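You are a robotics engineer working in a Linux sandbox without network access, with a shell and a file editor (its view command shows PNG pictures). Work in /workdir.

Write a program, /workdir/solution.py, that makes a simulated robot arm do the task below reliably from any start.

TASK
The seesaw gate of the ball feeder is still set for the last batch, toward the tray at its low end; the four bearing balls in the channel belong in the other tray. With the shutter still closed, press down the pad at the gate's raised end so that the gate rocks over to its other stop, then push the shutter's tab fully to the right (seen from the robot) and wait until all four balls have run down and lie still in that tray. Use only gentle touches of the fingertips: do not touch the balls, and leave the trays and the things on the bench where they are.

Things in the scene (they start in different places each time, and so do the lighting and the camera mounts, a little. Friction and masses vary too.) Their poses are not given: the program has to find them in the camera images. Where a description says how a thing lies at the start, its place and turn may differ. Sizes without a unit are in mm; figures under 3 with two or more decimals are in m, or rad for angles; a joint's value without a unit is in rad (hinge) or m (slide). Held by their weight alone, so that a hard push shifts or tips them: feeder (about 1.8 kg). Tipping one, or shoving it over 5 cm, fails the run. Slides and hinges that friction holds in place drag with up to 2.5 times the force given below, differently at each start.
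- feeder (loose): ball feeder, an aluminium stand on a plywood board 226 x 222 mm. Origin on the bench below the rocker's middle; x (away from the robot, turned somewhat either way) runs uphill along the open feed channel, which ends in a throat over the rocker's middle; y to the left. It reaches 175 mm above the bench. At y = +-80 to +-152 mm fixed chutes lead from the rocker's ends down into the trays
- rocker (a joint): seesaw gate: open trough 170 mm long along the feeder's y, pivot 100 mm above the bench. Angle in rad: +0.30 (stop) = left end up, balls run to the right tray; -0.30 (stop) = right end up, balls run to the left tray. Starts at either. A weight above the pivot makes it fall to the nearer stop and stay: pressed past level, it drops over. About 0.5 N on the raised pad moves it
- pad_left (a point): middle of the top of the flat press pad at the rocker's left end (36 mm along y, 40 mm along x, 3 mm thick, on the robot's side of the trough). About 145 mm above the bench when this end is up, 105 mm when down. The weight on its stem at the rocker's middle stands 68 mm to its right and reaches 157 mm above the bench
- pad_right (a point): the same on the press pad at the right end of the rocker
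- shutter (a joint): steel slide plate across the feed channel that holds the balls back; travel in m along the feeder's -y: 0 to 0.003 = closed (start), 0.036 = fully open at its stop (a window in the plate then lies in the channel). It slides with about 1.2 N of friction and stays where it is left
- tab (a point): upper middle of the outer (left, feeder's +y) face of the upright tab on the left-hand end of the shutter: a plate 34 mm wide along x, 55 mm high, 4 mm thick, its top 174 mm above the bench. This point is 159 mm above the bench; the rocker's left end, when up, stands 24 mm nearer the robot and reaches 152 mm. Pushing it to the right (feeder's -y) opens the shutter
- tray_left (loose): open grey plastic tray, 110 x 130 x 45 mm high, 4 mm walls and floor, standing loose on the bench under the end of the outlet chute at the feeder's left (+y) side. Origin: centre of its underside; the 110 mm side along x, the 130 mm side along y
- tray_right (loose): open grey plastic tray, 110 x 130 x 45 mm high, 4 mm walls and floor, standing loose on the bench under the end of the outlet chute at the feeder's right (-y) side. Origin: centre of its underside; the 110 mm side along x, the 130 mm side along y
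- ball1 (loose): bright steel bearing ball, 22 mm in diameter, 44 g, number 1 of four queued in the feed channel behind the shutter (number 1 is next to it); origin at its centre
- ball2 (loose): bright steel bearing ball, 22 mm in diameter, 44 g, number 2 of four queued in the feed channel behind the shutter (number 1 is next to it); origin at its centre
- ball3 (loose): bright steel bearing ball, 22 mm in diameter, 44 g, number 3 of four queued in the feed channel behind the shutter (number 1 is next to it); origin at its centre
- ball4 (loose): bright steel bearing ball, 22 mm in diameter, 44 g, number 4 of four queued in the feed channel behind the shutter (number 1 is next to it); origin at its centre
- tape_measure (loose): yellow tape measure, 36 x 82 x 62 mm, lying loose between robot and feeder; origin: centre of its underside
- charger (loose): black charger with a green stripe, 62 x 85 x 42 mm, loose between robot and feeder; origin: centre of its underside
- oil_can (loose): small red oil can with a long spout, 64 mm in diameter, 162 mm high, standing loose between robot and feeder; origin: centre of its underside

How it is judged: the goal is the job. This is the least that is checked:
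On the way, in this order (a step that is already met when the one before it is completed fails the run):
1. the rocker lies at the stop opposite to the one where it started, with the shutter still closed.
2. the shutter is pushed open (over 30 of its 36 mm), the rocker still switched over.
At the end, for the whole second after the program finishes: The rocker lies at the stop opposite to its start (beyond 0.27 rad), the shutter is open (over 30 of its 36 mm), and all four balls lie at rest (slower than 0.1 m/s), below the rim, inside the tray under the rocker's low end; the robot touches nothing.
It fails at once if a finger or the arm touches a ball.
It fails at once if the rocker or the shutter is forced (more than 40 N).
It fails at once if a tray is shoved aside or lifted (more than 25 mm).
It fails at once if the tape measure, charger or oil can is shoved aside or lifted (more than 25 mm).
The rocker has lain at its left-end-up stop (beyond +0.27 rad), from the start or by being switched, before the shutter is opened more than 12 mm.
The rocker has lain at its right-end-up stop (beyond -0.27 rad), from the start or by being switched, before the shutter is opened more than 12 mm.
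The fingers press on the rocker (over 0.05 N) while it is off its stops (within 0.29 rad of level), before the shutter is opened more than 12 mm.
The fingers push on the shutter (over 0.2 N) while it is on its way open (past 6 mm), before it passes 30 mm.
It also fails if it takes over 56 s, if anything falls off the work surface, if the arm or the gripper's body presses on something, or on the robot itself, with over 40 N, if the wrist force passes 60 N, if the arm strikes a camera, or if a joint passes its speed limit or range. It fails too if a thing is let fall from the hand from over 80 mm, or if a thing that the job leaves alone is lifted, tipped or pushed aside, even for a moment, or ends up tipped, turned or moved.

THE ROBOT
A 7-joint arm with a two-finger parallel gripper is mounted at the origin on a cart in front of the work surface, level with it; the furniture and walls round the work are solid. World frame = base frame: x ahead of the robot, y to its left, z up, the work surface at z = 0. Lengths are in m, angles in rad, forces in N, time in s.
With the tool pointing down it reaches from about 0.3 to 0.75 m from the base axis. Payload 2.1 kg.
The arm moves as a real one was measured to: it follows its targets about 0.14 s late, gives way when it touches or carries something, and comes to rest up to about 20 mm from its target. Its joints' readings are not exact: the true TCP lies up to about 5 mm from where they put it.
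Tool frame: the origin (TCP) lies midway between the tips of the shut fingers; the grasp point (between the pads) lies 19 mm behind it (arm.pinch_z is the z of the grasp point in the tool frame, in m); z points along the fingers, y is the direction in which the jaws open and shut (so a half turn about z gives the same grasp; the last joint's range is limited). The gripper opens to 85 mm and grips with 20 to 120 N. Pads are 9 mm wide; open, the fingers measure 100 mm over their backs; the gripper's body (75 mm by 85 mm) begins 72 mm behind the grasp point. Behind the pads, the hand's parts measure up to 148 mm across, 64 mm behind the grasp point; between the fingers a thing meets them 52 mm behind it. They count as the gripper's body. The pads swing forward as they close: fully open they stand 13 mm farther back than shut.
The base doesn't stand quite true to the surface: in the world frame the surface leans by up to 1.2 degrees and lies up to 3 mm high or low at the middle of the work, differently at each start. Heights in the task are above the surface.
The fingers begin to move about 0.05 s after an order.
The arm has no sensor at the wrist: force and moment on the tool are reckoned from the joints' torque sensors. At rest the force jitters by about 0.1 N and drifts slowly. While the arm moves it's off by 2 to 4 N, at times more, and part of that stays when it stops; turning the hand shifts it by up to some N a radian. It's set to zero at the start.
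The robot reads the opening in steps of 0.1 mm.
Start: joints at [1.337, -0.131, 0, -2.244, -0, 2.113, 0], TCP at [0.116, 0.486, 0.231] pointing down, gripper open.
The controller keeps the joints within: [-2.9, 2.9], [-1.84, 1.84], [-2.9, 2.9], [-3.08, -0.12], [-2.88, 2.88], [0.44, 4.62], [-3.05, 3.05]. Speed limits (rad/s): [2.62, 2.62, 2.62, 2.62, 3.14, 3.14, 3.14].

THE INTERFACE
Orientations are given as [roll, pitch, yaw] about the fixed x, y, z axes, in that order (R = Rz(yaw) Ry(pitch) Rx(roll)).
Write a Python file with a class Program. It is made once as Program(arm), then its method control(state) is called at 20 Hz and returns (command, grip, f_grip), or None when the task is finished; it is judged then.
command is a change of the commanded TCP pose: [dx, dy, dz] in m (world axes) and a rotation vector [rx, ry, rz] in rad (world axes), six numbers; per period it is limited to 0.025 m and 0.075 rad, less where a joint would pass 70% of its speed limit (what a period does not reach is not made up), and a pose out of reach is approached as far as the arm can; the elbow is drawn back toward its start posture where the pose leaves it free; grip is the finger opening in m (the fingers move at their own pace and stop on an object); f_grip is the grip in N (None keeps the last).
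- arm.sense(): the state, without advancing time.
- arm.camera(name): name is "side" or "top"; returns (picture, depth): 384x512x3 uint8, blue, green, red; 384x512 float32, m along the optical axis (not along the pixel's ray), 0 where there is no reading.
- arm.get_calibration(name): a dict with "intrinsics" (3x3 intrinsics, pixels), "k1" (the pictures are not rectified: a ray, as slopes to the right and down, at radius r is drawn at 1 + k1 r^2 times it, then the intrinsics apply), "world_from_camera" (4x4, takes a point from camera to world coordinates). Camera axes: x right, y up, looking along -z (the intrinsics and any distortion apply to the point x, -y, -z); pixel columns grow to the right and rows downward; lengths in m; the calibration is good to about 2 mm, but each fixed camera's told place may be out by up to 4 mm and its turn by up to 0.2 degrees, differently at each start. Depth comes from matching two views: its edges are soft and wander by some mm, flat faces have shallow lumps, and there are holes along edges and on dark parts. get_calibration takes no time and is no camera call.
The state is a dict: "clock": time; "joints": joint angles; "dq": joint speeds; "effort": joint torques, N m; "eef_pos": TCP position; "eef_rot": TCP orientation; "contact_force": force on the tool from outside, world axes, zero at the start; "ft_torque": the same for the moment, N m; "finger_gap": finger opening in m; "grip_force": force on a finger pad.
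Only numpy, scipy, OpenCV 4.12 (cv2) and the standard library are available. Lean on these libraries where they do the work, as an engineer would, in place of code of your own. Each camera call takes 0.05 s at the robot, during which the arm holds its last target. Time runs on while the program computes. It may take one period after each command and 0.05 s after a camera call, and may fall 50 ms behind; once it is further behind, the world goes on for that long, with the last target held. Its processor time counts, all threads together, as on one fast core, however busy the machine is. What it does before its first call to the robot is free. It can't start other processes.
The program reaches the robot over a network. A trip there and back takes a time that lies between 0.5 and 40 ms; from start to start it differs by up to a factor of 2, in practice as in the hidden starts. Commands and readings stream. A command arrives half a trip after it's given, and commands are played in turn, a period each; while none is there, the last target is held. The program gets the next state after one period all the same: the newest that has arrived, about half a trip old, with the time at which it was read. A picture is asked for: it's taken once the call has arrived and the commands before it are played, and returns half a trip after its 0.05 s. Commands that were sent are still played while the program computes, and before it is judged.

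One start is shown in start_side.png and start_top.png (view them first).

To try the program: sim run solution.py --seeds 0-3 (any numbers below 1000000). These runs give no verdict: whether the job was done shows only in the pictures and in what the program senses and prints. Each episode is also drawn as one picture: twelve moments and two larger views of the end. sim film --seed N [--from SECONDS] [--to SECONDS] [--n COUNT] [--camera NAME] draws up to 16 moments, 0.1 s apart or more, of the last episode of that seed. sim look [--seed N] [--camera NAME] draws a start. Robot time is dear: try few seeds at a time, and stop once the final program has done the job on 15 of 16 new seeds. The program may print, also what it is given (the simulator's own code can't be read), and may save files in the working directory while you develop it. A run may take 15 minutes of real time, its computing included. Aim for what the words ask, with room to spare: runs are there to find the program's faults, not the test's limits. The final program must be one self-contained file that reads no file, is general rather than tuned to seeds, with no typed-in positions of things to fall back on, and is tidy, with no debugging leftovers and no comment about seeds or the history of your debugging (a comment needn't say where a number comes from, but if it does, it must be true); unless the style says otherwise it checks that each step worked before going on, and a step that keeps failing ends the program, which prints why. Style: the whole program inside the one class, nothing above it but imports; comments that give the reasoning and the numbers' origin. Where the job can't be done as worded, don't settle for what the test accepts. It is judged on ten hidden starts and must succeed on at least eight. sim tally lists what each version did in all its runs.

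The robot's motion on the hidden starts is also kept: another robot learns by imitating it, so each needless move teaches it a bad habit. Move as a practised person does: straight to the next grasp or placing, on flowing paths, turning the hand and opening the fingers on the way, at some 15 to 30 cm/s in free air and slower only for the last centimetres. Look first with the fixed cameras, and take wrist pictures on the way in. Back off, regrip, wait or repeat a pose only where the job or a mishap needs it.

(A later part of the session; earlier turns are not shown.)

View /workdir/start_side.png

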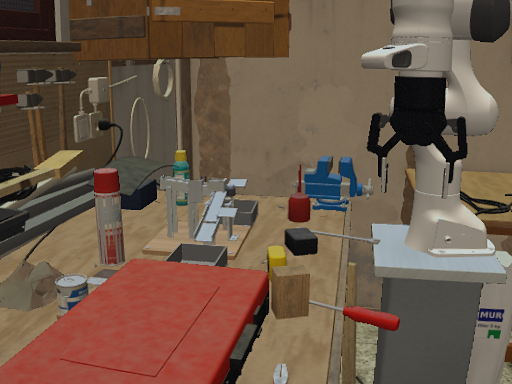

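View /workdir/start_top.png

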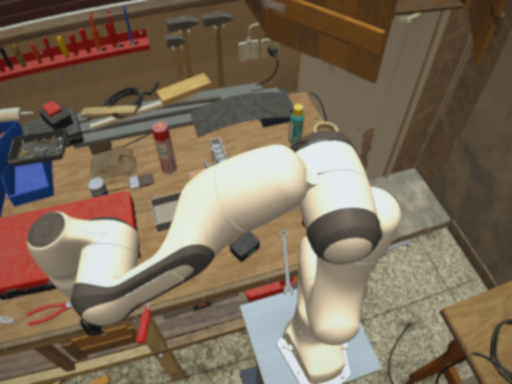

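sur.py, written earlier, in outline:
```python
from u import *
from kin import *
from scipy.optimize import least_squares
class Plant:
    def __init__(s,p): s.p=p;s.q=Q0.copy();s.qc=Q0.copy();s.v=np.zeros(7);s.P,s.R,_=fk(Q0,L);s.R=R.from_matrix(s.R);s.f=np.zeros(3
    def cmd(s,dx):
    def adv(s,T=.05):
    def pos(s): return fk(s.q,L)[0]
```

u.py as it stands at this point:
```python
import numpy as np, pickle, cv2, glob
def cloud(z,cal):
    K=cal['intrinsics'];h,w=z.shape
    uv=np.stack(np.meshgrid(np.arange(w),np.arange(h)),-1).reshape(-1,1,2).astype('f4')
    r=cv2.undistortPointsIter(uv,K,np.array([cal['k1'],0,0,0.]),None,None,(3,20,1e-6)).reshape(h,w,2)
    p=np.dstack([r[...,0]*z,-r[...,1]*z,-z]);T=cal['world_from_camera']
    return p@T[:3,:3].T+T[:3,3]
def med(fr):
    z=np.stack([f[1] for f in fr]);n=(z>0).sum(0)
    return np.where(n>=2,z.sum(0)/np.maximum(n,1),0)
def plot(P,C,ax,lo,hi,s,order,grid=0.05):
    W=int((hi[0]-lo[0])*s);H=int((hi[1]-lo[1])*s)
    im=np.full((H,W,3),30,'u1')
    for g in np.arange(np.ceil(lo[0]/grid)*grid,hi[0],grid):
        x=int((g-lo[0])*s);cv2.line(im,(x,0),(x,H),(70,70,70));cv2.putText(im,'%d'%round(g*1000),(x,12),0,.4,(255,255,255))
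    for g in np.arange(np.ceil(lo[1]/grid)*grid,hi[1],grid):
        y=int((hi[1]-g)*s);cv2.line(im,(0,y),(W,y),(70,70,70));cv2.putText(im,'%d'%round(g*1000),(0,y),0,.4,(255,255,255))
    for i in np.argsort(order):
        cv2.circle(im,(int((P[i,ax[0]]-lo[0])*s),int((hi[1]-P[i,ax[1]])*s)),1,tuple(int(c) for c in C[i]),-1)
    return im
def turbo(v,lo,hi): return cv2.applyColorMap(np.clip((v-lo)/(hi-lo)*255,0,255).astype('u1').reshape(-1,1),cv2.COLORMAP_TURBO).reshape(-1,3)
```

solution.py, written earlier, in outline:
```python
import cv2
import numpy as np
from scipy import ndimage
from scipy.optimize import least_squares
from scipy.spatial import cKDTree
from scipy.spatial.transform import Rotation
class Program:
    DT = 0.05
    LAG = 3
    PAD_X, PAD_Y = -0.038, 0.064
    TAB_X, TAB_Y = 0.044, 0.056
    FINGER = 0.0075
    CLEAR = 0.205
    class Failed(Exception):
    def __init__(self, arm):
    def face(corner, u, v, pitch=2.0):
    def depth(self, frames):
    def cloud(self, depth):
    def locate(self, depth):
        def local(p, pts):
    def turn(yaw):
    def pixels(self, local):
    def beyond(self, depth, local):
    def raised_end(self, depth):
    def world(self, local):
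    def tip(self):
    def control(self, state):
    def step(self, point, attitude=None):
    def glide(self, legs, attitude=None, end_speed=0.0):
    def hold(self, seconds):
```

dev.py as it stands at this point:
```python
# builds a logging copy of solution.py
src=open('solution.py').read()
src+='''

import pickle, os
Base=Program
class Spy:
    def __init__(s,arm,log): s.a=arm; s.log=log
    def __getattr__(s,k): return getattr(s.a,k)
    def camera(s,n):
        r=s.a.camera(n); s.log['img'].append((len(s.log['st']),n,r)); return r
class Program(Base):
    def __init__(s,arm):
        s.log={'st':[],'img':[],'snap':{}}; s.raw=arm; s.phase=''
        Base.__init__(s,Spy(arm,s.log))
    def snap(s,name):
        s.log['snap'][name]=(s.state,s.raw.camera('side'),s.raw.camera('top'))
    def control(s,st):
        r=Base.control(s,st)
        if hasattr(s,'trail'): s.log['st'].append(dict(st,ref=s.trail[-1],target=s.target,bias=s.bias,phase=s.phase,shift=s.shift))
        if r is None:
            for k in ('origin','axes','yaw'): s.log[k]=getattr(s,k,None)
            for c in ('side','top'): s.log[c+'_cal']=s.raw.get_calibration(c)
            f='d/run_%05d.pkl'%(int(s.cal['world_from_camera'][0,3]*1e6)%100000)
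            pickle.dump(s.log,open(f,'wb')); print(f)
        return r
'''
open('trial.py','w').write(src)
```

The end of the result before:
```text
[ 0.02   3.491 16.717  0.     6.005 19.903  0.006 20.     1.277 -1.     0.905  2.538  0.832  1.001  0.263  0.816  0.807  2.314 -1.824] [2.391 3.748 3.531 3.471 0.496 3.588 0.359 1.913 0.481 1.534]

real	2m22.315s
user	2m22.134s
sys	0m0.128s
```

```bash
cd /workdir; cat > sur2.py <<'E'
from sur import *
D=[]
for f in sorted(glob.glob('d/run*')):
    d=pickle.load(open(f,'rb'));S=d['st'];n=sum(s['phase']=='go' for s in S)
    a0=R.from_euler('xyz',S[0]['eef_rot']);spin=(R.from_euler('xyz',[np.pi,0,d['yaw']])*a0.inv()).as_rotvec()
    sh=np.r_[0,(1-np.cos(np.pi*np.minimum(np.arange(1,400)/n/.7,1)))/2];T=np.array([S[0]['eef_pos']]+[s['target'] for s in S])
    N=[i for i,s in enumerate(S) if s['phase']=='push'][15]
    D.append((S,[np.r_[T[i+1]-T[i],spin*(sh[i+1]-sh[i])] for i in range(N)]))
def sim(p,qc,dt):
    m,tau,c,b,dl=p;q=qc[0]*1;v=0;out=[];h=.0125
    for k in range(1,len(qc)):
        for i in range(4*max(1,round(dt[k-1]/.05))):
            x=k-1+min(1,(i+1)/4-dl) if i<8 else k
            x=max(x,0);j=min(int(x),len(qc)-2);u=qc[j]+(x-j)*(qc[j+1]-qc[j])
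            F=m*v/h+u-q+b;v=np.sign(F)*max(abs(F)-c,0)/(m/h+tau);q+=h*v
        out.append(q)
    return np.array(out)
for al in (0.01,0.02,0.03,0.05):
    QC=[]
    for S,dx in D:
        P=Plant([al]);qc=[Q0]
        for x in dx: P.cmd(x);qc.append(P.qc)
        dt=np.diff([s['clock'] for s in S[:len(qc)]]);dt[0]=.05
        QC.append((np.array(qc),dt,np.array([s['joints'] for s in S[1:len(qc)]])))
    print(al);PP=[]
    for j in range(7):
        o=least_squares(lambda p:np.concatenate([sim(p,qc[:,j],dt)-q[:,j] for qc,dt,q in QC]),[.005,.12,.01,0,.3],bounds=([0,0,0,-.05,0],[.1,1,.1,.05,2]),x_scale=[.005,.1,.01,.01,1])
        print(j+1,o.x*[1000,1,1000,1000,1],(o.fun.std()*1000).round(1));PP.append(o.x)
    np.save('pj%g.npy'%al,PP)
E
time OMP_NUM_THREADS=1 python3 sur2.py
```

```text
0.01
1 [100.      0.    100.    -50.      1.784] 143.8
2 [27.052  0.246  3.746 20.727  0.47 ] 18.3
3 [ 0.     0.013 20.276 50.     0.005] 173.7
4 [0.303 0.182 8.833 1.328 1.747] 11.1
5 [ 0.     0.418 94.014 15.942  0.   ] 48.4
6 [0.591 0.152 6.65  8.331 1.25 ] 10.2
7 [  3.688   0.295  14.364 -18.123   0.762] 47.4
0.02
1 [100.      0.    100.    -50.      1.996] 143.8
2 [26.263  0.243  3.981 19.999  0.542] 18.0
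3 [ 0.001  0.012 26.476 50.     0.009] 176.9
4 [0.296 0.182 8.824 1.379 1.743] 11.1
5 [ 0.     0.435 91.038 14.036  0.   ] 48.5
6 [0.664 0.153 6.521 8.109 1.25 ] 10.1
7 [  1.039   0.314  13.036 -15.8     0.712] 46.8
0.03
1 [ 99.975   0.008  99.987 -50.      1.537] 146.2
2 [25.929  0.242  3.832 19.534  0.585] 17.8
3 [ 0.     0.015 28.946 50.     0.012] 179.9
4 [0.287 0.182 8.802 1.415 1.74 ] 11.1
5 [ 0.     0.442 89.618 12.205  0.   ] 48.5
6 [0.691 0.153 6.264 7.921 1.25 ] 10.1
7 [  0.397   0.312  13.482 -14.781   0.761] 46.5
0.05
1 [ 99.933   0.023  99.969 -50.      1.615] 146.0
2 [27.14   0.246  4.255 19.123  0.479] 17.6
3 [10.301  0.011 32.966 50.     0.01 ] 182.1
4 [0.283 0.182 8.787 1.453 1.738] 11.0
5 [ 0.     0.442 89.368  9.858  0.   ] 48.5
6 [0.795 0.154 6.146 7.762 1.25 ] 10.0
7 [  0.231   0.313  13.714 -13.64    0.776] 46.1
/workdir/sur2.py:15: RuntimeWarning: overflow encountered in scalar divide
  F=m*v/h+u-q+b;v=np.sign(F)*max(abs(F)-c,0)/(m/h+tau);q+=h*v
/workdir/sur2.py:15: RuntimeWarning: invalid value encountered in scalar subtract
  F=m*v/h+u-q+b;v=np.sign(F)*max(abs(F)-c,0)/(m/h+tau);q+=h*v

real	0m18.708s
user	0m18.204s
sys	0m0.400s
```

```bash
cd /workdir; cat > sur3.py <<'E'
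from u import *
from scipy.optimize import least_squares
np.set_printoptions(precision=3,suppress=True,linewidth=200)
D=[]
for f in sorted(glob.glob('d/run*')):
    d=pickle.load(open(f,'rb'));S=d['st'];N=[i for i,s in enumerate(S) if s['phase']=='push'][15]
    print(np.array([S[i]['joints'] for i in (20,40,60,80,120,180,-1)]))
    S=S[45:N];a=np.arctan2(d['origin'][1],d['origin'][0]);A=np.array([[np.cos(a),-np.sin(a),0],[np.sin(a),np.cos(a),0],[0,0,1]])
    D.append((np.array([s['target'] for s in S])@A,np.diff([s['clock'] for s in S]),np.array([s['eef_pos'] for s in S])@A))
def sim(p,qc,dt,y):
    m,tau,c,b,dl=p;q=y[2];v=(y[3]-y[1])/.1;out=[];h=.0125
    for k in range(2,len(qc)-1):
        for i in range(4*max(1,round(dt[k]/.05))):
            x=min(k,k-1+(i+1)/4-dl);u=np.interp(x,np.arange(len(qc)),qc)
            F=m*v/h+u-q+b;v=np.sign(F)*max(abs(F)-c,0)/(m/h+tau);q+=h*v
        out.append(q)
    return np.array(out)-y[3:]
PP=[]
for j in range(3):
    o=least_squares(lambda p:np.concatenate([sim(p,qc[:,j],dt,y[:,j]) for qc,dt,y in D]),[.005,.12,.004,0,.3],bounds=([1e-5,0.01,0,-.05,-1],[.1,1,.1,.05,2]),x_scale=[.005,.1,.01,.01,1])
    print(o.x*[1000,1,1000,1000,1],o.fun.std()*1000);PP.append(o.x)
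np.save('pc.npy',PP)
E
python3 sur3.py
```

```text
[[ 1.162 -0.405 -0.111 -2.506 -0.035  2.085  0.079]
 [ 0.592 -0.632 -0.275 -2.688 -0.162  2.059  0.316]
 [ 0.309 -0.221 -0.399 -2.53  -0.138  2.313  0.263]
 [ 0.208 -0.164 -0.283 -2.615 -0.093  2.448  0.249]
 [ 0.195  0.136 -0.014 -2.105 -0.018  2.23   0.416]
 [ 0.114  0.058 -0.04  -2.225 -0.007  2.266  0.324]
 [ 0.123 -0.014  0.002 -2.089 -0.005  2.068  0.356]]
[[ 1.152 -0.297 -0.132 -2.415 -0.03   2.109  0.064]
 [ 0.698 -0.32  -0.303 -2.429 -0.084  2.128  0.362]
 [ 0.503  0.052 -0.311 -2.273 -0.005  2.31   0.381]
 [ 0.411  0.068 -0.217 -2.343 -0.     2.399  0.384]
 [ 0.287  0.258 -0.115 -1.957  0.015  2.219  0.376]
 [ 0.143  0.183 -0.049 -2.04   0.015  2.22   0.284]
 [ 0.145  0.116 -0.026 -1.925  0.015  2.034  0.308]]
[[ 1.167 -0.381 -0.127 -2.485 -0.043  2.089  0.   ]
 [ 0.666 -0.564 -0.326 -2.624 -0.173  2.074  0.027]
 [ 0.44  -0.19  -0.4   -2.525 -0.13   2.334 -0.097]
 [ 0.326 -0.148 -0.282 -2.597 -0.087  2.445 -0.119]
 [ 0.361  0.041  0.021 -2.254 -0.019  2.281  0.136]
 [ 0.292 -0.01  -0.039 -2.307 -0.012  2.285  0.027]
 [ 0.311 -0.105  0.01  -2.191 -0.012  2.08   0.074]]
[8.697 0.241 0.554 1.635 0.683] 3.0709675271247003
[ 9.464  0.166  0.856 -2.366  0.662] 1.3418186245488106
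[18.125  0.129  4.989 -3.584  0.862] 2.093882528916636
```

```bash
cd /workdir; cat > ev.py <<'E'
from u import *
import sys
from solution import Program
np.set_printoptions(precision=1,suppress=True,linewidth=200)
class A:
    def __init__(s,d): s.d=d
    def get_calibration(s,n): return s.d[n+'_cal']
rows=[]
for f in sorted(glob.glob('d/run*')):
    d=pickle.load(open(f,'rb'));p=Program(A(d));p.origin,p.axes=d['origin'],d['axes']
    z0=med([i[2] for i in d['img'][:3]]);z1=med([d['snap']['w%d'%i][1] for i in (9,10,11)])
    L=lambda z:(cloud(z,d['side_cal'])-p.origin)@p.axes*1000
    for n,fc in (('tab',p.face((36,56,145),(16,0,0),(0,0,20))),('tabopen',p.face((36,20,150),(16,0,0),(0,0,15))),('wall',p.face((85,14.5,145),(45,0,4),(0,0,10)))):
        at,_=p.pixels(fc);print(n,np.median(L(z0)[at][:,1]).round(1),np.median(L(z1)[at][:,1]).round(1))
    at,_=p.pixels(np.array([[.1,.015,.09]]));v,u=at[0][0],at[1][0]
    g=lambda im:im[v-20:v+20,u-20:u+20].mean(2).astype('f4')
    print('shift px',cv2.phaseCorrelate(g(d['img'][0][2][0]),g(d['snap']['w11'][1][0])))
    r=[]
    for k in ('press','pre','pushed','w11'):
        st,(im,z),_=d['snap'][k]
        if k!='w11': st=[s for s in d['st'] if s['clock']>st['clock']][0]
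        tip=(st['eef_pos']-p.origin)@p.axes
        at,_=p.pixels(tip[None]);v,u=at[0][0],at[1][0]
        c=cv2.resize(im[v-30:v+15,u-20:u+21],None,fx=10,fy=10,interpolation=cv2.INTER_NEAREST);cv2.circle(c,(205,305),3,(0,0,255),-1);r.append(c)
    rows.append(np.hstack(r))
cv2.imwrite('a.png',np.vstack(rows))
E
python3 ev.py
```

View /workdir/a.png

```text
tab 56.1 16.2
tabopen 45.6 20.9
wall 15.5 12.9
shift px ((0.6586631711808444, -0.324156250774859), 0.8173942390084267)
tab 57.6 21.3
tabopen 50.8 24.2
wall 14.3 12.9
shift px ((0.102159863862191, 0.3045527388328111), 0.8667304456233978)
tab 57.4 21.9
tabopen 55.8 20.9
wall 13.4 13.0
shift px ((0.09615108659872007, 0.005197534383508895), 0.9928398406505585)
```

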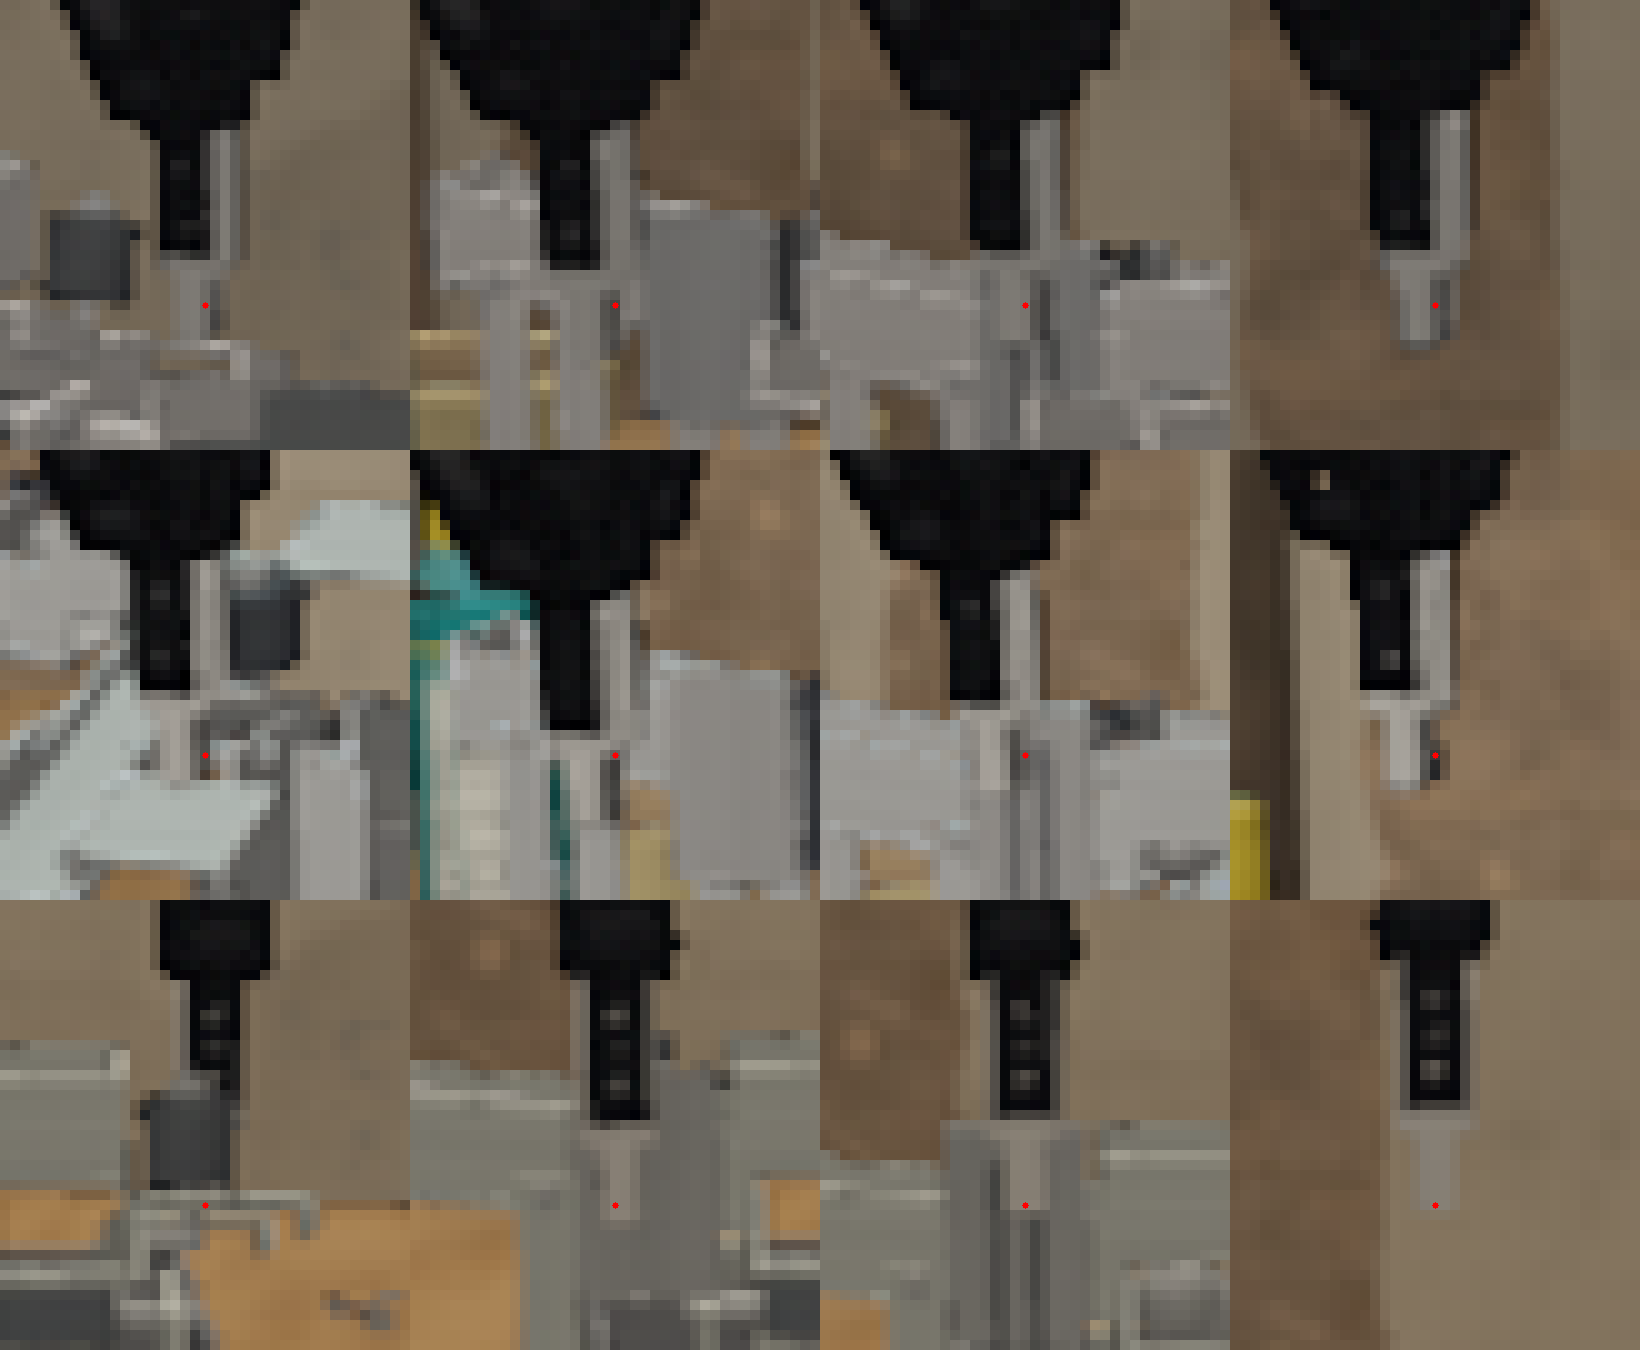

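```bash
cd /workdir; cat > ch.py <<'E'
from u import *
def proj(P,cal):
    T=cal['world_from_camera'];s=(P.reshape(-1,3)-T[:3,3])@(T[:3,:3]*[1,-1,-1])
    return cv2.projectPoints(s,np.zeros(3),np.zeros(3),cal['intrinsics'],np.array([cal['k1'],0,0,0]))[0].reshape(*P.shape[:2],2).astype('f4')
rows=[]
from scipy.optimize import least_squares
caps=[pickle.load(open(f,'rb')) for f in glob.glob('d/cap*')]
for f in sorted(glob.glob('d/run*')):
    d=pickle.load(open(f,'rb'));o,A=d['origin'],d['axes']
    c=[c for c in caps if np.allclose(c['top_cal']['world_from_camera'],d['top_cal']['world_from_camera'])][0]
    X,Y=np.meshgrid(np.arange(-.03,.16,.0004),np.arange(.03,-.03,-.0004));P=o+np.dstack([X,Y,.14+.09*X])@A.T
    m=proj(P,d['top_cal']);r=[];r2=[]
    for im,z in (c['top'][0],d['snap']['w11'][2]):
        h=((cloud(z,d['top_cal'])-o)@A);h=h[...,2]-.09*h[...,0];cc=turbo(h,.115,.165).reshape(384,512,3);cc[z==0]=0
        r+=[cv2.remap(im,m,None,cv2.INTER_CUBIC),cv2.remap(cc,m,None,0)]
    X,Z=np.meshgrid(np.arange(-.03,.16,.0004),np.arange(.19,.13,-.0004));P=o+np.dstack([X,0*X,Z])@A.T
    m=proj(P,d['side_cal']);a,b=d['img'][0][2][0],d['snap']['w11'][1][0]
    r2=[cv2.remap(i,m,None,0) for i in (a,b,cv2.convertScaleAbs(cv2.absdiff(a,b),alpha=5),a*0)]
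    rows+=[np.hstack(r),np.hstack(r2)]
cv2.imwrite('a.png',np.vstack(rows))
E
python3 ch.py
```

View /workdir/a.png

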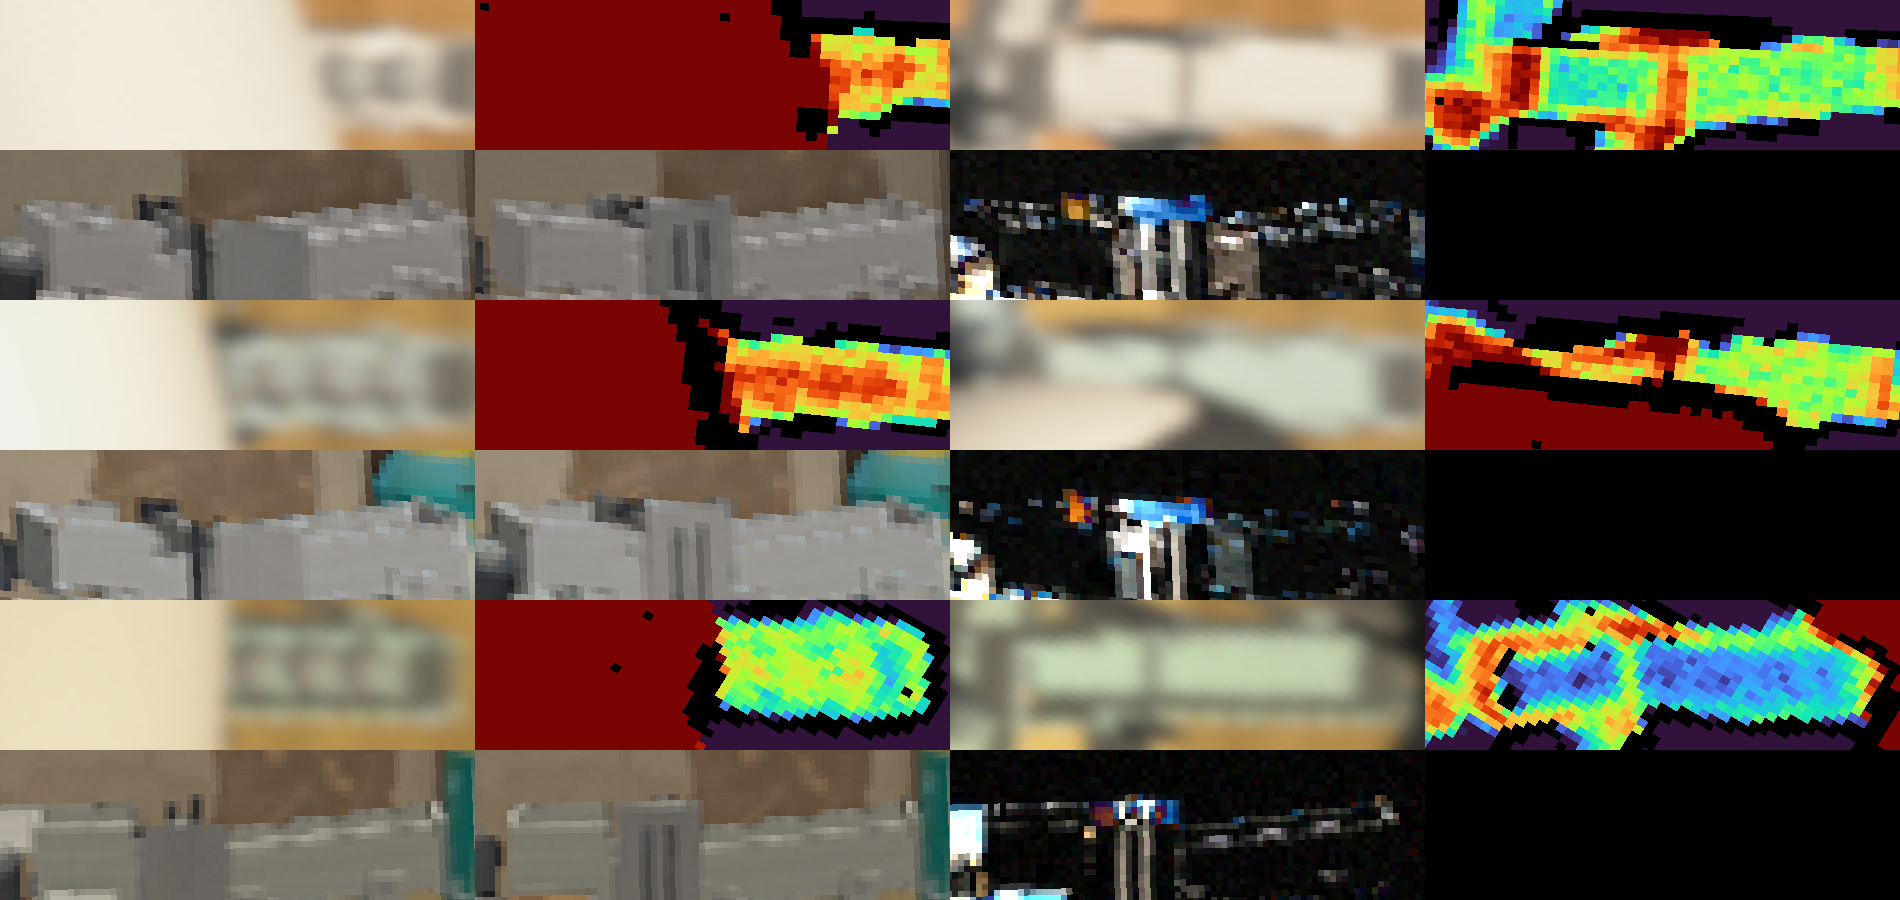

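```bash
cd /workdir; cp solution.py draft.py; cat > solution.py <<'E'
import cv2
import numpy as np
from scipy import ndimage
from scipy.optimize import least_squares
from scipy.spatial import cKDTree
from scipy.spatial.transform import Rotation


class Program:
    """Switch the ball feeder's rocker, push its shutter open and wait for the balls.

    The feeder is found by fitting a model of its left-facing surfaces to the side camera's
    depth (at the start the arm hides it from the top camera). Both touches are made with the
    shut fingertips, pointing down, so the hand turns only once, on the way in. "Local"
    points are in the feeder's frame. Sizes that the task does not give were measured in
    depth pictures of the feeder.
    """

    DT = 0.05
    LAG = 4             # periods from a target to the reading that shows it: arm and network
    ACCEL = 0.45        # m/s^2; the soft arm cuts corners and overshoots when hurried
    CLEAR = 0.210       # tip height for crossing the feeder, which is 175 mm high

    # The pad's middle is 38 mm in front of the pivot, and swings from y = 57 to 73 mm.
    PAD_X, PAD_Y = -0.039, 0.064
    # The pad is level at 125 mm and meets its stop near 109 mm under the tip's inner edge.
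    # Half way between, the rocker drops over by itself and the finger never meets the stop.
    PRESS_Z = 0.117
    # Middle of the tab, 14 mm below its top, where only the slim end of the finger touches.
    TAB_X, TAB_Z = 0.044, 0.160
    TAB_OPEN_Y = 0.021                  # the tab's outer face with the shutter at its stop
    STOP_Y = TAB_OPEN_Y + 0.0075        # the TCP then: a finger is (100 - 85) / 2 mm thick
    READY_Y = STOP_Y + 0.036 + 0.014    # before the push: the travel and room for errors

    class Failed(Exception):
        """A step did not work and the job cannot go on."""

    def __init__(self, arm):
        self.arm = arm
        self.model = np.vstack([
            self.face((27, 56, 123), (32, 0, 0), (0, 0, 46)),       # tab, shutter closed
            self.face((-17, 14.5, 138), (43, 0, 0), (0, 0, 24)),    # throat's left wall
            self.face((62, 14.5, 135), (79, 0, 8), (0, 0, 19)),     # channel's left wall
            self.face((65, 15, 50), (8, 0, 0), (0, 0, 85)),         # its two left legs
            self.face((118, 15, 50), (8, 0, 0), (0, 0, 90)),
            self.face((-20, 84, 76), (40, 0, 0), (0, 61, -16)),     # left chute's floor
            self.face((-20, 84, 76), (0, 0, 12), (0, 61, -16)),     # and its two walls
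            self.face((20, 84, 76), (0, 0, 12), (0, 61, -16))])
        self.tree = cKDTree(self.model)
        self.cameras = {name: self.camera_model(name) for name in ("side", "top")}
        self.steps = self.job()

    def control(self, state):
        self.state = state
        try:
            return next(self.steps, None)
        except self.Failed as why:
            print("Stopped:", why)
            return None

    # ------------------------------------------------------------------ the job

    def job(self):
        side = self.survey()
        self.target = self.state["eef_pos"].copy()
        self.attitude = Rotation.from_euler("xyz", self.state["eef_rot"])
        self.bias = np.zeros(3)
        self.restart_path()
        yield from self.switch_rocker(side)
        yield from self.open_shutter()
        yield from self.wait_for_balls(side)
        if self.raised_end(self.depth(2)) != -side:
            raise self.Failed("the rocker is no longer seen at its new stop")
        print("Done: rocker switched, shutter open, no ball seen left behind or moving.")

    def survey(self):
        """Find the feeder; return the rocker's raised end, +1 for left and -1 for right."""
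        for _ in range(3):
            depth = self.depth(3)
            # A right fit finds about 80% of the model: the rest is hidden or lost at edges.
            if self.locate(depth) > 0.55 and (side := self.raised_end(depth)):
                return side
        raise self.Failed("the side camera does not show the feeder and its rocker clearly")

    def switch_rocker(self, side):
        """Press the raised pad and go on to the tab, where the camera checks the rocker."""
        x, y = self.PAD_X, side * self.PAD_Y
        # Jaws along the feeder's y: the flat back of a finger then faces the tab.
        down = Rotation.from_euler("xyz", [np.pi, 0, self.yaw])
        if side > 0:    # the left end is down now, so the way round the tab can stay low
            to_tab = [((x, y + 0.004, 0.175), 0.20, 0.035),
                      ((self.TAB_X, 0.098, self.TAB_Z + 0.004), 0.18, 0.025)]
        else:           # over the throat and the tab, and down on its outer side
            to_tab = [((x, y, self.CLEAR), 0.20, 0.045),
                      ((self.TAB_X, 0.092, self.CLEAR), 0.25, 0.035),
                      ((self.TAB_X, 0.092, self.TAB_Z), 0.15, 0.014)]
        to_tab.append(((self.TAB_X, self.READY_Y, self.TAB_Z), 0.06, 0))

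        lift = []
        for press_z in self.PRESS_Z - np.array([0, 0.006, 0.012]):
            yield from self.glide(lift + [((x, y, self.CLEAR + 0.015), 0.28, 0.055),
                                          ((x, y, 0.158), 0.12, 0),
                                          ((x, y, press_z), 0.05, 0)], down)
            for _ in range(12):     # the tip trails its target: let it finish the stroke
                if self.tip()[2] < press_z + 0.003:
                    break
                yield self.step(self.trail[-1])
            yield from self.glide(to_tab, end_speed=0.04)
            if any(self.raised_end(self.depth(1)) == -side for _ in range(3)):
                return
            self.speed = 0.0
            lift = [((self.TAB_X, self.READY_Y + 0.01, self.CLEAR + 0.015), 0.15, 0.02)]
        raise self.Failed("the rocker did not go over in three presses; shutter left closed")

    def open_shutter(self):
        """Push the tab to its stop, lift away and check the tab's place with the camera."""
        for attempt in range(3):
            if attempt:
                yield from self.glide([((self.TAB_X, self.READY_Y + 0.01, self.CLEAR), 0.15, 0.02),
                                       ((self.TAB_X, self.READY_Y + 0.01, self.TAB_Z), 0.10, 0.01),
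                                       ((self.TAB_X, self.READY_Y, self.TAB_Z), 0.05, 0)])
            yield from self.push_tab(firmness=1.0 + attempt)
            # Up and out of the way, so that both cameras see the tab and the channel.
            yield from self.glide([((self.TAB_X, self.tip()[1] + 0.014, self.TAB_Z + 0.01), 0.08, 0.015),
                                   ((self.TAB_X, self.STOP_Y + 0.005, 0.250), 0.20, 0)])
            if self.shutter_shortfall(self.depth(3)) < 0.006:
                return
        raise self.Failed("the shutter did not reach its stop in three pushes")

    def push_tab(self, firmness):
        """Slide the tab right until the tip stalls and the force rises by `firmness` N.

        The shutter drags with up to 3 N and the whole feeder slides at not much more, so the
        last centimetre is slow and the push is let go the moment the stop is felt. The force
        reading has an offset of some N, so it is compared with its own level while sliding.
        """
        y, places, forces = self.READY_Y, [], []
        while y > self.STOP_Y - 0.015:
            y -= self.DT * np.clip(2.5 * (y - self.STOP_Y - 0.002), 0.012, 0.045)
            yield self.step(self.world((self.TAB_X, y, self.TAB_Z)))
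            places.append(self.tip()[1])
            forces.append(self.state["contact_force"] @ self.axes[:, 1])
            # The tip also hesitates when it first meets the tab, but that is 33 mm earlier.
            if places[-1] < self.STOP_Y + 0.010:
                stalled = places[-3] - places[-1] < 0.0005
                if stalled and np.mean(forces[-2:]) > np.median(forces[-16:-3]) + firmness:
                    break
        self.bias -= self.axes[:, 1] * (self.bias @ self.axes[:, 1])
        self.restart_path()

    def wait_for_balls(self, side):
        """Hold still until the channel is empty and nothing moves on the way to the tray."""
        # The balls' way: along the rocker and chute on the pressed side, and into its tray.
        way = np.array([(x, side * y, z) for x in (-0.065, 0.065) for y in (0, 0.28) for z in (0, 0.11)])
        deadline = self.state["clock"] + 10
        before, quiet = None, 0
        while self.state["clock"] < deadline:
            for _ in range(4):
                yield np.zeros(6), 0.0, None
            now = {name: self.arm.camera(name) for name in self.cameras}
            if before:
                moving = any(self.motion(name, before[name], now[name], way) for name in now)
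                quiet = 0 if moving else quiet + 1
            before = now
            # About a second of quiet, since the arm and the tray's walls hide part of the way.
            if quiet >= 3 and not self.ball_in_channel(*now["top"]):
                return
        raise self.Failed("a ball is still in the channel" if quiet >= 3 else "the balls do not come to rest")

    # ------------------------------------------------------------------ seeing

    @staticmethod
    def face(corner, u, v):
        """Points (m) 2 mm apart on the parallelogram with this corner and these edges (mm)."""
        a, b = (np.linspace(0, 1, int(np.linalg.norm(edge) / 2) + 1) for edge in (u, v))
        return (corner + a[:, None, None] * u + b[:, None] * v).reshape(-1, 3) / 1000

    @staticmethod
    def turn(yaw):
        return Rotation.from_euler("z", yaw).as_matrix()

    def camera_model(self, name):
        """A camera in OpenCV's convention, with each pixel's world ray per metre of depth."""
        cal = self.arm.get_calibration(name)
        lens = cal["intrinsics"], np.array([cal["k1"], 0, 0, 0])
        axes = cal["world_from_camera"][:3, :3] * [1, -1, -1]
        pixels = np.dstack(np.meshgrid(np.arange(512.0), np.arange(384.0))).reshape(-1, 1, 2)
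        slopes = cv2.undistortPoints(pixels, *lens).reshape(384, 512, 2)
        return {"lens": lens, "axes": axes, "eye": cal["world_from_camera"][:3, 3],
                "rays": np.dstack([slopes, np.ones((384, 512))]) @ axes.T}

    def project(self, name, local):
        """Pixels (rows, columns) and depths at which a camera would see local points."""
        camera = self.cameras[name]
        seen = (self.origin + local @ self.axes.T - camera["eye"]) @ camera["axes"]
        uv = cv2.projectPoints(seen, np.zeros(3), np.zeros(3), *camera["lens"])[0]
        u, v = np.clip(np.rint(uv.reshape(-1, 2)).astype(int), 0, [511, 383]).T
        return (v, u), seen[:, 2]

    def depth(self, frames):
        """The side camera's depth, averaged over the frames that have a reading."""
        stack = np.stack([self.arm.camera("side")[1] for _ in range(frames)])
        return stack.sum(0) / np.maximum((stack > 0).sum(0), 1).astype(np.float32)

    def locate(self, depth):
        """Fit the feeder's pose; return the share of the model that the picture confirms."""
        # Pixels at a jump in depth hang in the air between two things: leave them out.
        solid = (depth > 0) & (cv2.morphologyEx(depth, cv2.MORPH_GRADIENT, np.ones((3, 3))) < 0.03)
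        points = self.cameras["side"]["eye"] + self.cameras["side"]["rays"][solid] * depth[solid, None]
        # The bench within the arm's reach, with room round it for the feeder's own size.
        low, high = np.array([0.2, -0.4, 0.0]), np.array([0.95, 0.45, 0.2])
        points = points[np.all((points[:, :2] > low[:2]) & (points[:, :2] < high[:2]), axis=1)]

        # Level the points on the bench, which leans.
        bench = points[(abs(points[:, 2]) < 0.02) & (points[:, 0] < 0.75)][::4]
        design = np.c_[bench[:, :2], np.ones(len(bench))]
        plane = np.zeros(3)
        for scale in (0.004, 0.001):
            plane = least_squares(lambda c: design @ c - bench[:, 2], plane, lambda c: design,
                                  loss="cauchy", f_scale=scale).x
        lean = Rotation.from_rotvec([plane[1], -plane[0], 0]).as_matrix()
        points = (points - [0, 0, plane[2]]) @ lean
        points = points[(points[:, 2] > 0.05) & (points[:, 2] < 0.18)]    # the model's heights

        # Coarse: slide the model over an occupancy grid, at every place and turn.
        cell = 0.005
        grid = np.zeros(((high - low) / cell).astype(int) + 8, np.float32)
        grid[tuple(np.rint((points - low) / cell).astype(int).T)] = 1
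        grid = ndimage.maximum_filter(grid, 3) + ndimage.uniform_filter(grid, 3)
        grid = np.ascontiguousarray(grid.transpose(2, 0, 1))
        first, span = np.array([26, 40]), (78, 84)      # cells: x 0.33 to 0.72, y -0.2 to 0.22
        best = -1
        for yaw in np.arange(-0.6, 0.61, 0.05):
            cells = np.rint(self.model[::17] @ self.turn(yaw).T / cell).astype(int) + [*first, 0]
            score = sum(grid[k, i:i + span[0], j:j + span[1]] for i, j, k in cells)
            if score.max() > best:
                best = score.max()
                pose = np.r_[low[:2] + (first + np.unravel_index(score.argmax(), span)) * cell, yaw]

        # Fine: bring the points that lie near the model onto it.
        def local(p, cloud):
            return (cloud - [p[0], p[1], 0]) @ self.turn(p[2])

        near = points[np.isfinite(self.tree.query(local(pose, points), distance_upper_bound=0.012)[0])]
        if len(near) < 100:
            return 0.0
        pose = pose + least_squares(lambda d: self.tree.query(local(pose + d, near))[0], np.zeros(3),
                                    loss="cauchy", f_scale=0.003, x_scale=[0.01, 0.01, 0.1], ftol=1e-4).x
        self.origin = lean @ [pose[0], pose[1], 0] + [0, 0, plane[2]]
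        self.axes, self.yaw = lean @ self.turn(pose[2]), pose[2]
        # The bench is within 3 mm of z = 0 and the camera is less sure than that, so most of
        # the height at which it sees the bench is its own error: the arm does not follow it.
        self.base = self.origin * [1, 1, 0.3]
        return np.mean(cKDTree(local(pose, near)).query(self.model[::5])[0] < 0.006)

    def beyond(self, depth, local):
        """How far behind the local points the side camera's readings lie, holes left out."""
        at, expected = self.project("side", local)
        return (depth[at] - expected)[depth[at] > 0]

    def raised_end(self, depth):
        """+1 if the rocker's left end is up, -1 if its right end is, 0 if it is unclear.

        Look at where the trough's floor lies when the left end is down. Either it is there
        (or its pad just in front of it), or the camera sees through under the raised end.
        """
        gap = self.beyond(depth, self.face((-9, 35, 98), (18, 0, 0), (0, 35, -11)))
        if len(gap) < 30:
            return 0
        if np.mean((gap > -0.06) & (gap < 0.012)) > 0.7:
            return -1
        return 1 if np.mean(gap > 0.02) > 0.6 else 0

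    def shutter_shortfall(self, depth):
        """How far the tab stands from its stop. The camera looks nearly along its travel."""
        gap = self.beyond(depth, self.face((36, 1000 * self.TAB_OPEN_Y, 145), (16, 0, 0), (0, 0, 18)))
        return -np.median(gap) if len(gap) else np.inf

    def ball_in_channel(self, picture, depth):
        """Whether the top camera shows a ball behind the shutter.

        The bare floor is an evenly lit strip some 75 mm long. A ball mottles 22 mm of it, so
        a 60 mm even line means there is none. The two cameras disagree by some mm, so lines
        all round the expected place are tried; those that the arm hides say nothing.
        """
        grey, mottle = picture.mean(axis=2), []
        for x in range(52, 85, 4):
            for y in range(-8, 9, 2):
                at, expected = self.project("top", self.face((x, y, 140 + 0.09 * x), (60, 0, 5), (0, 0, 0)))
                if np.mean(abs(depth[at] - expected) < 0.04) > 0.9:
                    mottle.append(np.ptp(grey[at]) / grey[at].mean())
        self.mottle = (len(mottle), min(mottle, default=0))
        return len(mottle) > 40 and min(mottle) > 0.1

    def motion(self, name, before, now, corners):
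        """Whether anything changed between two frames within a box, leaving out the arm."""
        (rows, columns), far = self.project(name, corners)
        watched = np.zeros((384, 512), np.uint8)
        cv2.fillConvexPoly(watched, cv2.convexHull(np.c_[columns, rows].astype(np.int32)), 1)
        in_front = ((now[1] > 0) & (now[1] < far.min() - 0.1)).astype(np.uint8)
        watched[cv2.dilate(in_front, np.ones((15, 15))) > 0] = 0
        change = cv2.blur(now[0].mean(axis=2) - before[0].mean(axis=2), (3, 3))
        self.change = abs(change[watched > 0]).max(initial=0)
        return self.change > 8      # grey levels; noise gives up to 3

    # ------------------------------------------------------------------ moving

    def world(self, local):
        return self.base + self.axes @ local

    def tip(self):
        return (self.state["eef_pos"] - self.base) @ self.axes

    def restart_path(self):
        """Let the next path begin at rest where the tip really is."""
        self.trail = [self.state["eef_pos"].copy()] * (self.LAG + 1)
        self.error, self.speed = np.zeros(3), 0.0

    def step(self, point, attitude=None):
        """One period's command toward a world point, with the fingers shut.

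        Friction leaves the arm many mm off its target, so the target is corrected (PID) by
        how far the tip is from where the path was LAG periods ago. The integral rests at
        speed, where the error is mostly lag and would only be paid back as overshoot.
        """
        if np.linalg.norm(self.state["contact_force"]) > 20:    # the touches take under 5 N
            raise self.Failed("the hand met something hard")
        velocity = (point - self.trail[-1]) / self.DT
        self.trail = self.trail[1:] + [point]
        error = self.trail[0] - self.state["eef_pos"]
        recent_speed = np.linalg.norm(point - self.trail[0]) / (self.LAG * self.DT)
        self.bias = np.clip(self.bias + 0.12 * error / (1 + (recent_speed / 0.08) ** 2), -0.02, 0.02)
        # Up and down, friction holds the arm back by about 4 mm either way.
        drag = [0, 0, 0.004 * np.tanh(velocity[2] / 0.03)]
        wanted = point + drag + self.bias + 0.6 * error + 1.0 * (error - self.error)
        move = wanted - self.target
        move *= min(1, 0.024 / (np.linalg.norm(move) + 1e-9))
        spin = np.zeros(3)
        if attitude is not None:
            spin, self.attitude = (attitude * self.attitude.inv()).as_rotvec(), attitude
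        self.target, self.error = self.target + move, error
        return np.r_[move, spin], 0.0, 20.0

    def glide(self, legs, attitude=None, end_speed=0.0):
        """Flow along legs (local corner, top speed, rounding), turning the hand on the way."""
        corners = [self.trail[-1]] + [self.world(leg[0]) for leg in legs]
        path, cap = [corners[0]], [self.speed]
        for i, (_, speed, rounding) in enumerate(legs, 1):
            corner = enter = corners[i]
            if rounding:
                enter, leave = (corner + (c - corner) * min(rounding / np.linalg.norm(c - corner), 1)
                                for c in (path[-1], corners[i + 1]))
            path += list(np.linspace(path[-1], enter, int(np.linalg.norm(enter - path[-1]) / 0.001) + 1)[1:])
            if rounding:    # a quadratic Bezier curve in place of the corner
                t = np.linspace(0, 1, 40)[1:, None]
                path += list((1 - t) ** 2 * enter + 2 * t * (1 - t) * corner + t ** 2 * leave)
            cap += [speed] * (len(path) - len(cap))

        # The fastest speeds that keep within the caps and the acceleration, in bends too.
        path, cap = np.array(path), np.array(cap)
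        chords = np.diff(path, axis=0)
        ds = np.linalg.norm(chords, axis=1)
        bend = np.linalg.norm(np.diff(chords / ds[:, None], axis=0), axis=1) / ds[1:]
        cap[1:-1] = np.minimum(cap[1:-1], np.sqrt(1.4 * self.ACCEL / (bend + 1e-9)))
        cap[-1] = end_speed
        s = np.r_[0, np.cumsum(ds)]
        v = np.sqrt(np.min(cap ** 2 + 2 * self.ACCEL * abs(s[:, None] - s), axis=1))
        times = np.r_[0, np.cumsum(2 * ds / (v[1:] + v[:-1]))]

        start = self.attitude
        spin = np.zeros(3) if attitude is None else (attitude * start.inv()).as_rotvec()
        for t in np.linspace(0, times[-1], int(np.ceil(times[-1] / self.DT)) + 1)[1:]:
            # The turn is over at 60% of the time, before the tip comes down among things.
            share = (1 - np.cos(np.pi * min(t / (0.6 * times[-1]), 1))) / 2
            yield self.step(np.array([np.interp(t, times, c) for c in path.T]),
                            Rotation.from_rotvec(share * spin) * start)
        self.speed = end_speed
E
cat > dev.py <<'E'
src=open('solution.py').read()
src+='''

import pickle, os
Base=Program
class Spy:
    def __init__(s,arm,log): s.a=arm; s.log=log
    def __getattr__(s,k): return getattr(s.a,k)
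    def camera(s,n):
        r=s.a.camera(n); s.log['img'].append((len(s.log['st']),n,r)); return r
class Program(Base):
    def __init__(s,arm):
        s.log={'st':[],'img':[],'after':[]}; s.raw=arm; s.phase='go'; s.over=0; s.notes=[]
        Base.__init__(s,Spy(arm,s.log))
    def locate(s,d):
        r=Base.locate(s,d); print('pose',s.origin.round(3),round(s.yaw,2),'match',round(r,2)); return r
    def raised_end(s,d):
        r=Base.raised_end(s,d); g=s.beyond(d, s.face((-9, 35, 98), (18, 0, 0), (0, 35, -11)))
        s.notes.append('end %d (n%d %.2f %.2f)'%(r,len(g),np.mean((g>-.06)&(g<.012)),np.mean(g>.02))); return r
    def shutter_shortfall(s,d):
        r=Base.shutter_shortfall(s,d); s.notes.append('short %.1f'%(r*1000)); return r
    def motion(s,n,*a):
        r=Base.motion(s,n,*a); s.notes.append('%s%d'%(n[0],getattr(s,'change',r))); return r
    def ball_in_channel(s,*a):
        r=Base.ball_in_channel(s,*a); s.notes.append('chan %s %s'%(r,getattr(s,'mottle',''))); return r
    def push_tab(s,*a,**k):
        s.phase='push'; yield from Base.push_tab(s,*a,**k); s.phase='back'
        s.notes.append('stop y %.1f t %.1f'%(s.tip()[1]*1000,s.state['clock']))
    def control(s,st):
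        if not s.over:
            r=Base.control(s,st)
            if hasattr(s,'trail'): s.log['st'].append(dict(st,ref=s.trail[-1],target=s.target,bias=s.bias,phase=s.phase,shift=s.base-s.origin))
            if r is not None: return r
            print(' | '.join(s.notes),'| done at %.1f'%st['clock'])
        s.over+=1
        if s.over%5==1: s.log['after'].append((s.raw.camera('side'),s.raw.camera('top')))
        if s.over<12: return np.zeros(6),0.,None
        for k in ('origin','axes','yaw'): s.log[k]=getattr(s,k,None)
        for c in ('side','top'): s.log[c+'_cal']=s.raw.get_calibration(c)
        f='d/r_%05d.pkl'%(int(s.log['side_cal']['world_from_camera'][0,3]*1e6)%100000)
        pickle.dump(s.log,open(f,'wb')); print(f)
'''
open('trial.py','w').write(src)
E
python3 dev.py; sim run trial.py --seeds 0-2
```

```text
seed 0: ran (13.93 s, 0.2 s of it while the program computed)
  peaks (forces smoothed over 0.04 s; joint_speed as a share of its limit): {'wrist_N': 5.48, 'joint_speed': 0.25}
  printed:
    pose [ 0.479  0.021 -0.004] -0.24 match 0.78
    Done: rocker switched, shutter open, no ball seen left behind or moving.
    end -1 (n190 1.00 0.00) | end 1 (n138 0.02 0.94) | stop y 28.4 t 8.6 | short 1.0 | s1 | t0 | s1 | t0 | s1 | t0 | chan False (81, np.float64(0.020738758541596933)) | end 1 (n151 0.04 0.91) | done at 11.2
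    d/r_10162.pkl
seed 1: ran (13.65 s, 0.2 s of it while the program computed)
  peaks (forces smoothed over 0.04 s; joint_speed as a share of its limit): {'wrist_N': 4.6, 'joint_speed': 0.2}
  printed:
    pose [0.452 0.088 0.002] 0.24 match 0.84
    Done: rocker switched, shutter open, no ball seen left behind or moving.
    end -1 (n190 1.00 0.00) | end 1 (n179 0.00 0.98) | stop y 27.4 t 8.3 | short 0.1 | s1 | t0 | s1 | t0 | s0 | t0 | chan False (31, np.float64(0.0900659291540953)) | end 1 (n162 0.00 1.00) | done at 10.9
    d/r_35076.pkl
seed 2: ran (13.34 s, 0.16 s of it while the program computed)
  peaks (forces smoothed over 0.04 s; joint_speed as a share of its limit): {'wrist_N': 5.15, 'joint_speed': 0.25}
  printed:
    pose [ 0.525  0.028 -0.007] -0.21 match 0.8
    Done: rocker switched, shutter open, no ball seen left behind or moving.
    end 1 (n157 0.15 0.81) | end -1 (n190 1.00 0.00) | stop y 25.4 t 7.8 | short 2.6 | s1 | t0 | s1 | t0 | s1 | t0 | chan False (81, np.float64(0.01927261423686664)) | end -1 (n190 1.00 0.00) | done at 10.5
    d/r_30461.pkl
seed 0 drawn, picture: /workdir/pics/film_12_0.png
seed 1 drawn, picture: /workdir/pics/film_12_1.png
seed 2 drawn, picture: /workdir/pics/film_12_2.png
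3 run
```

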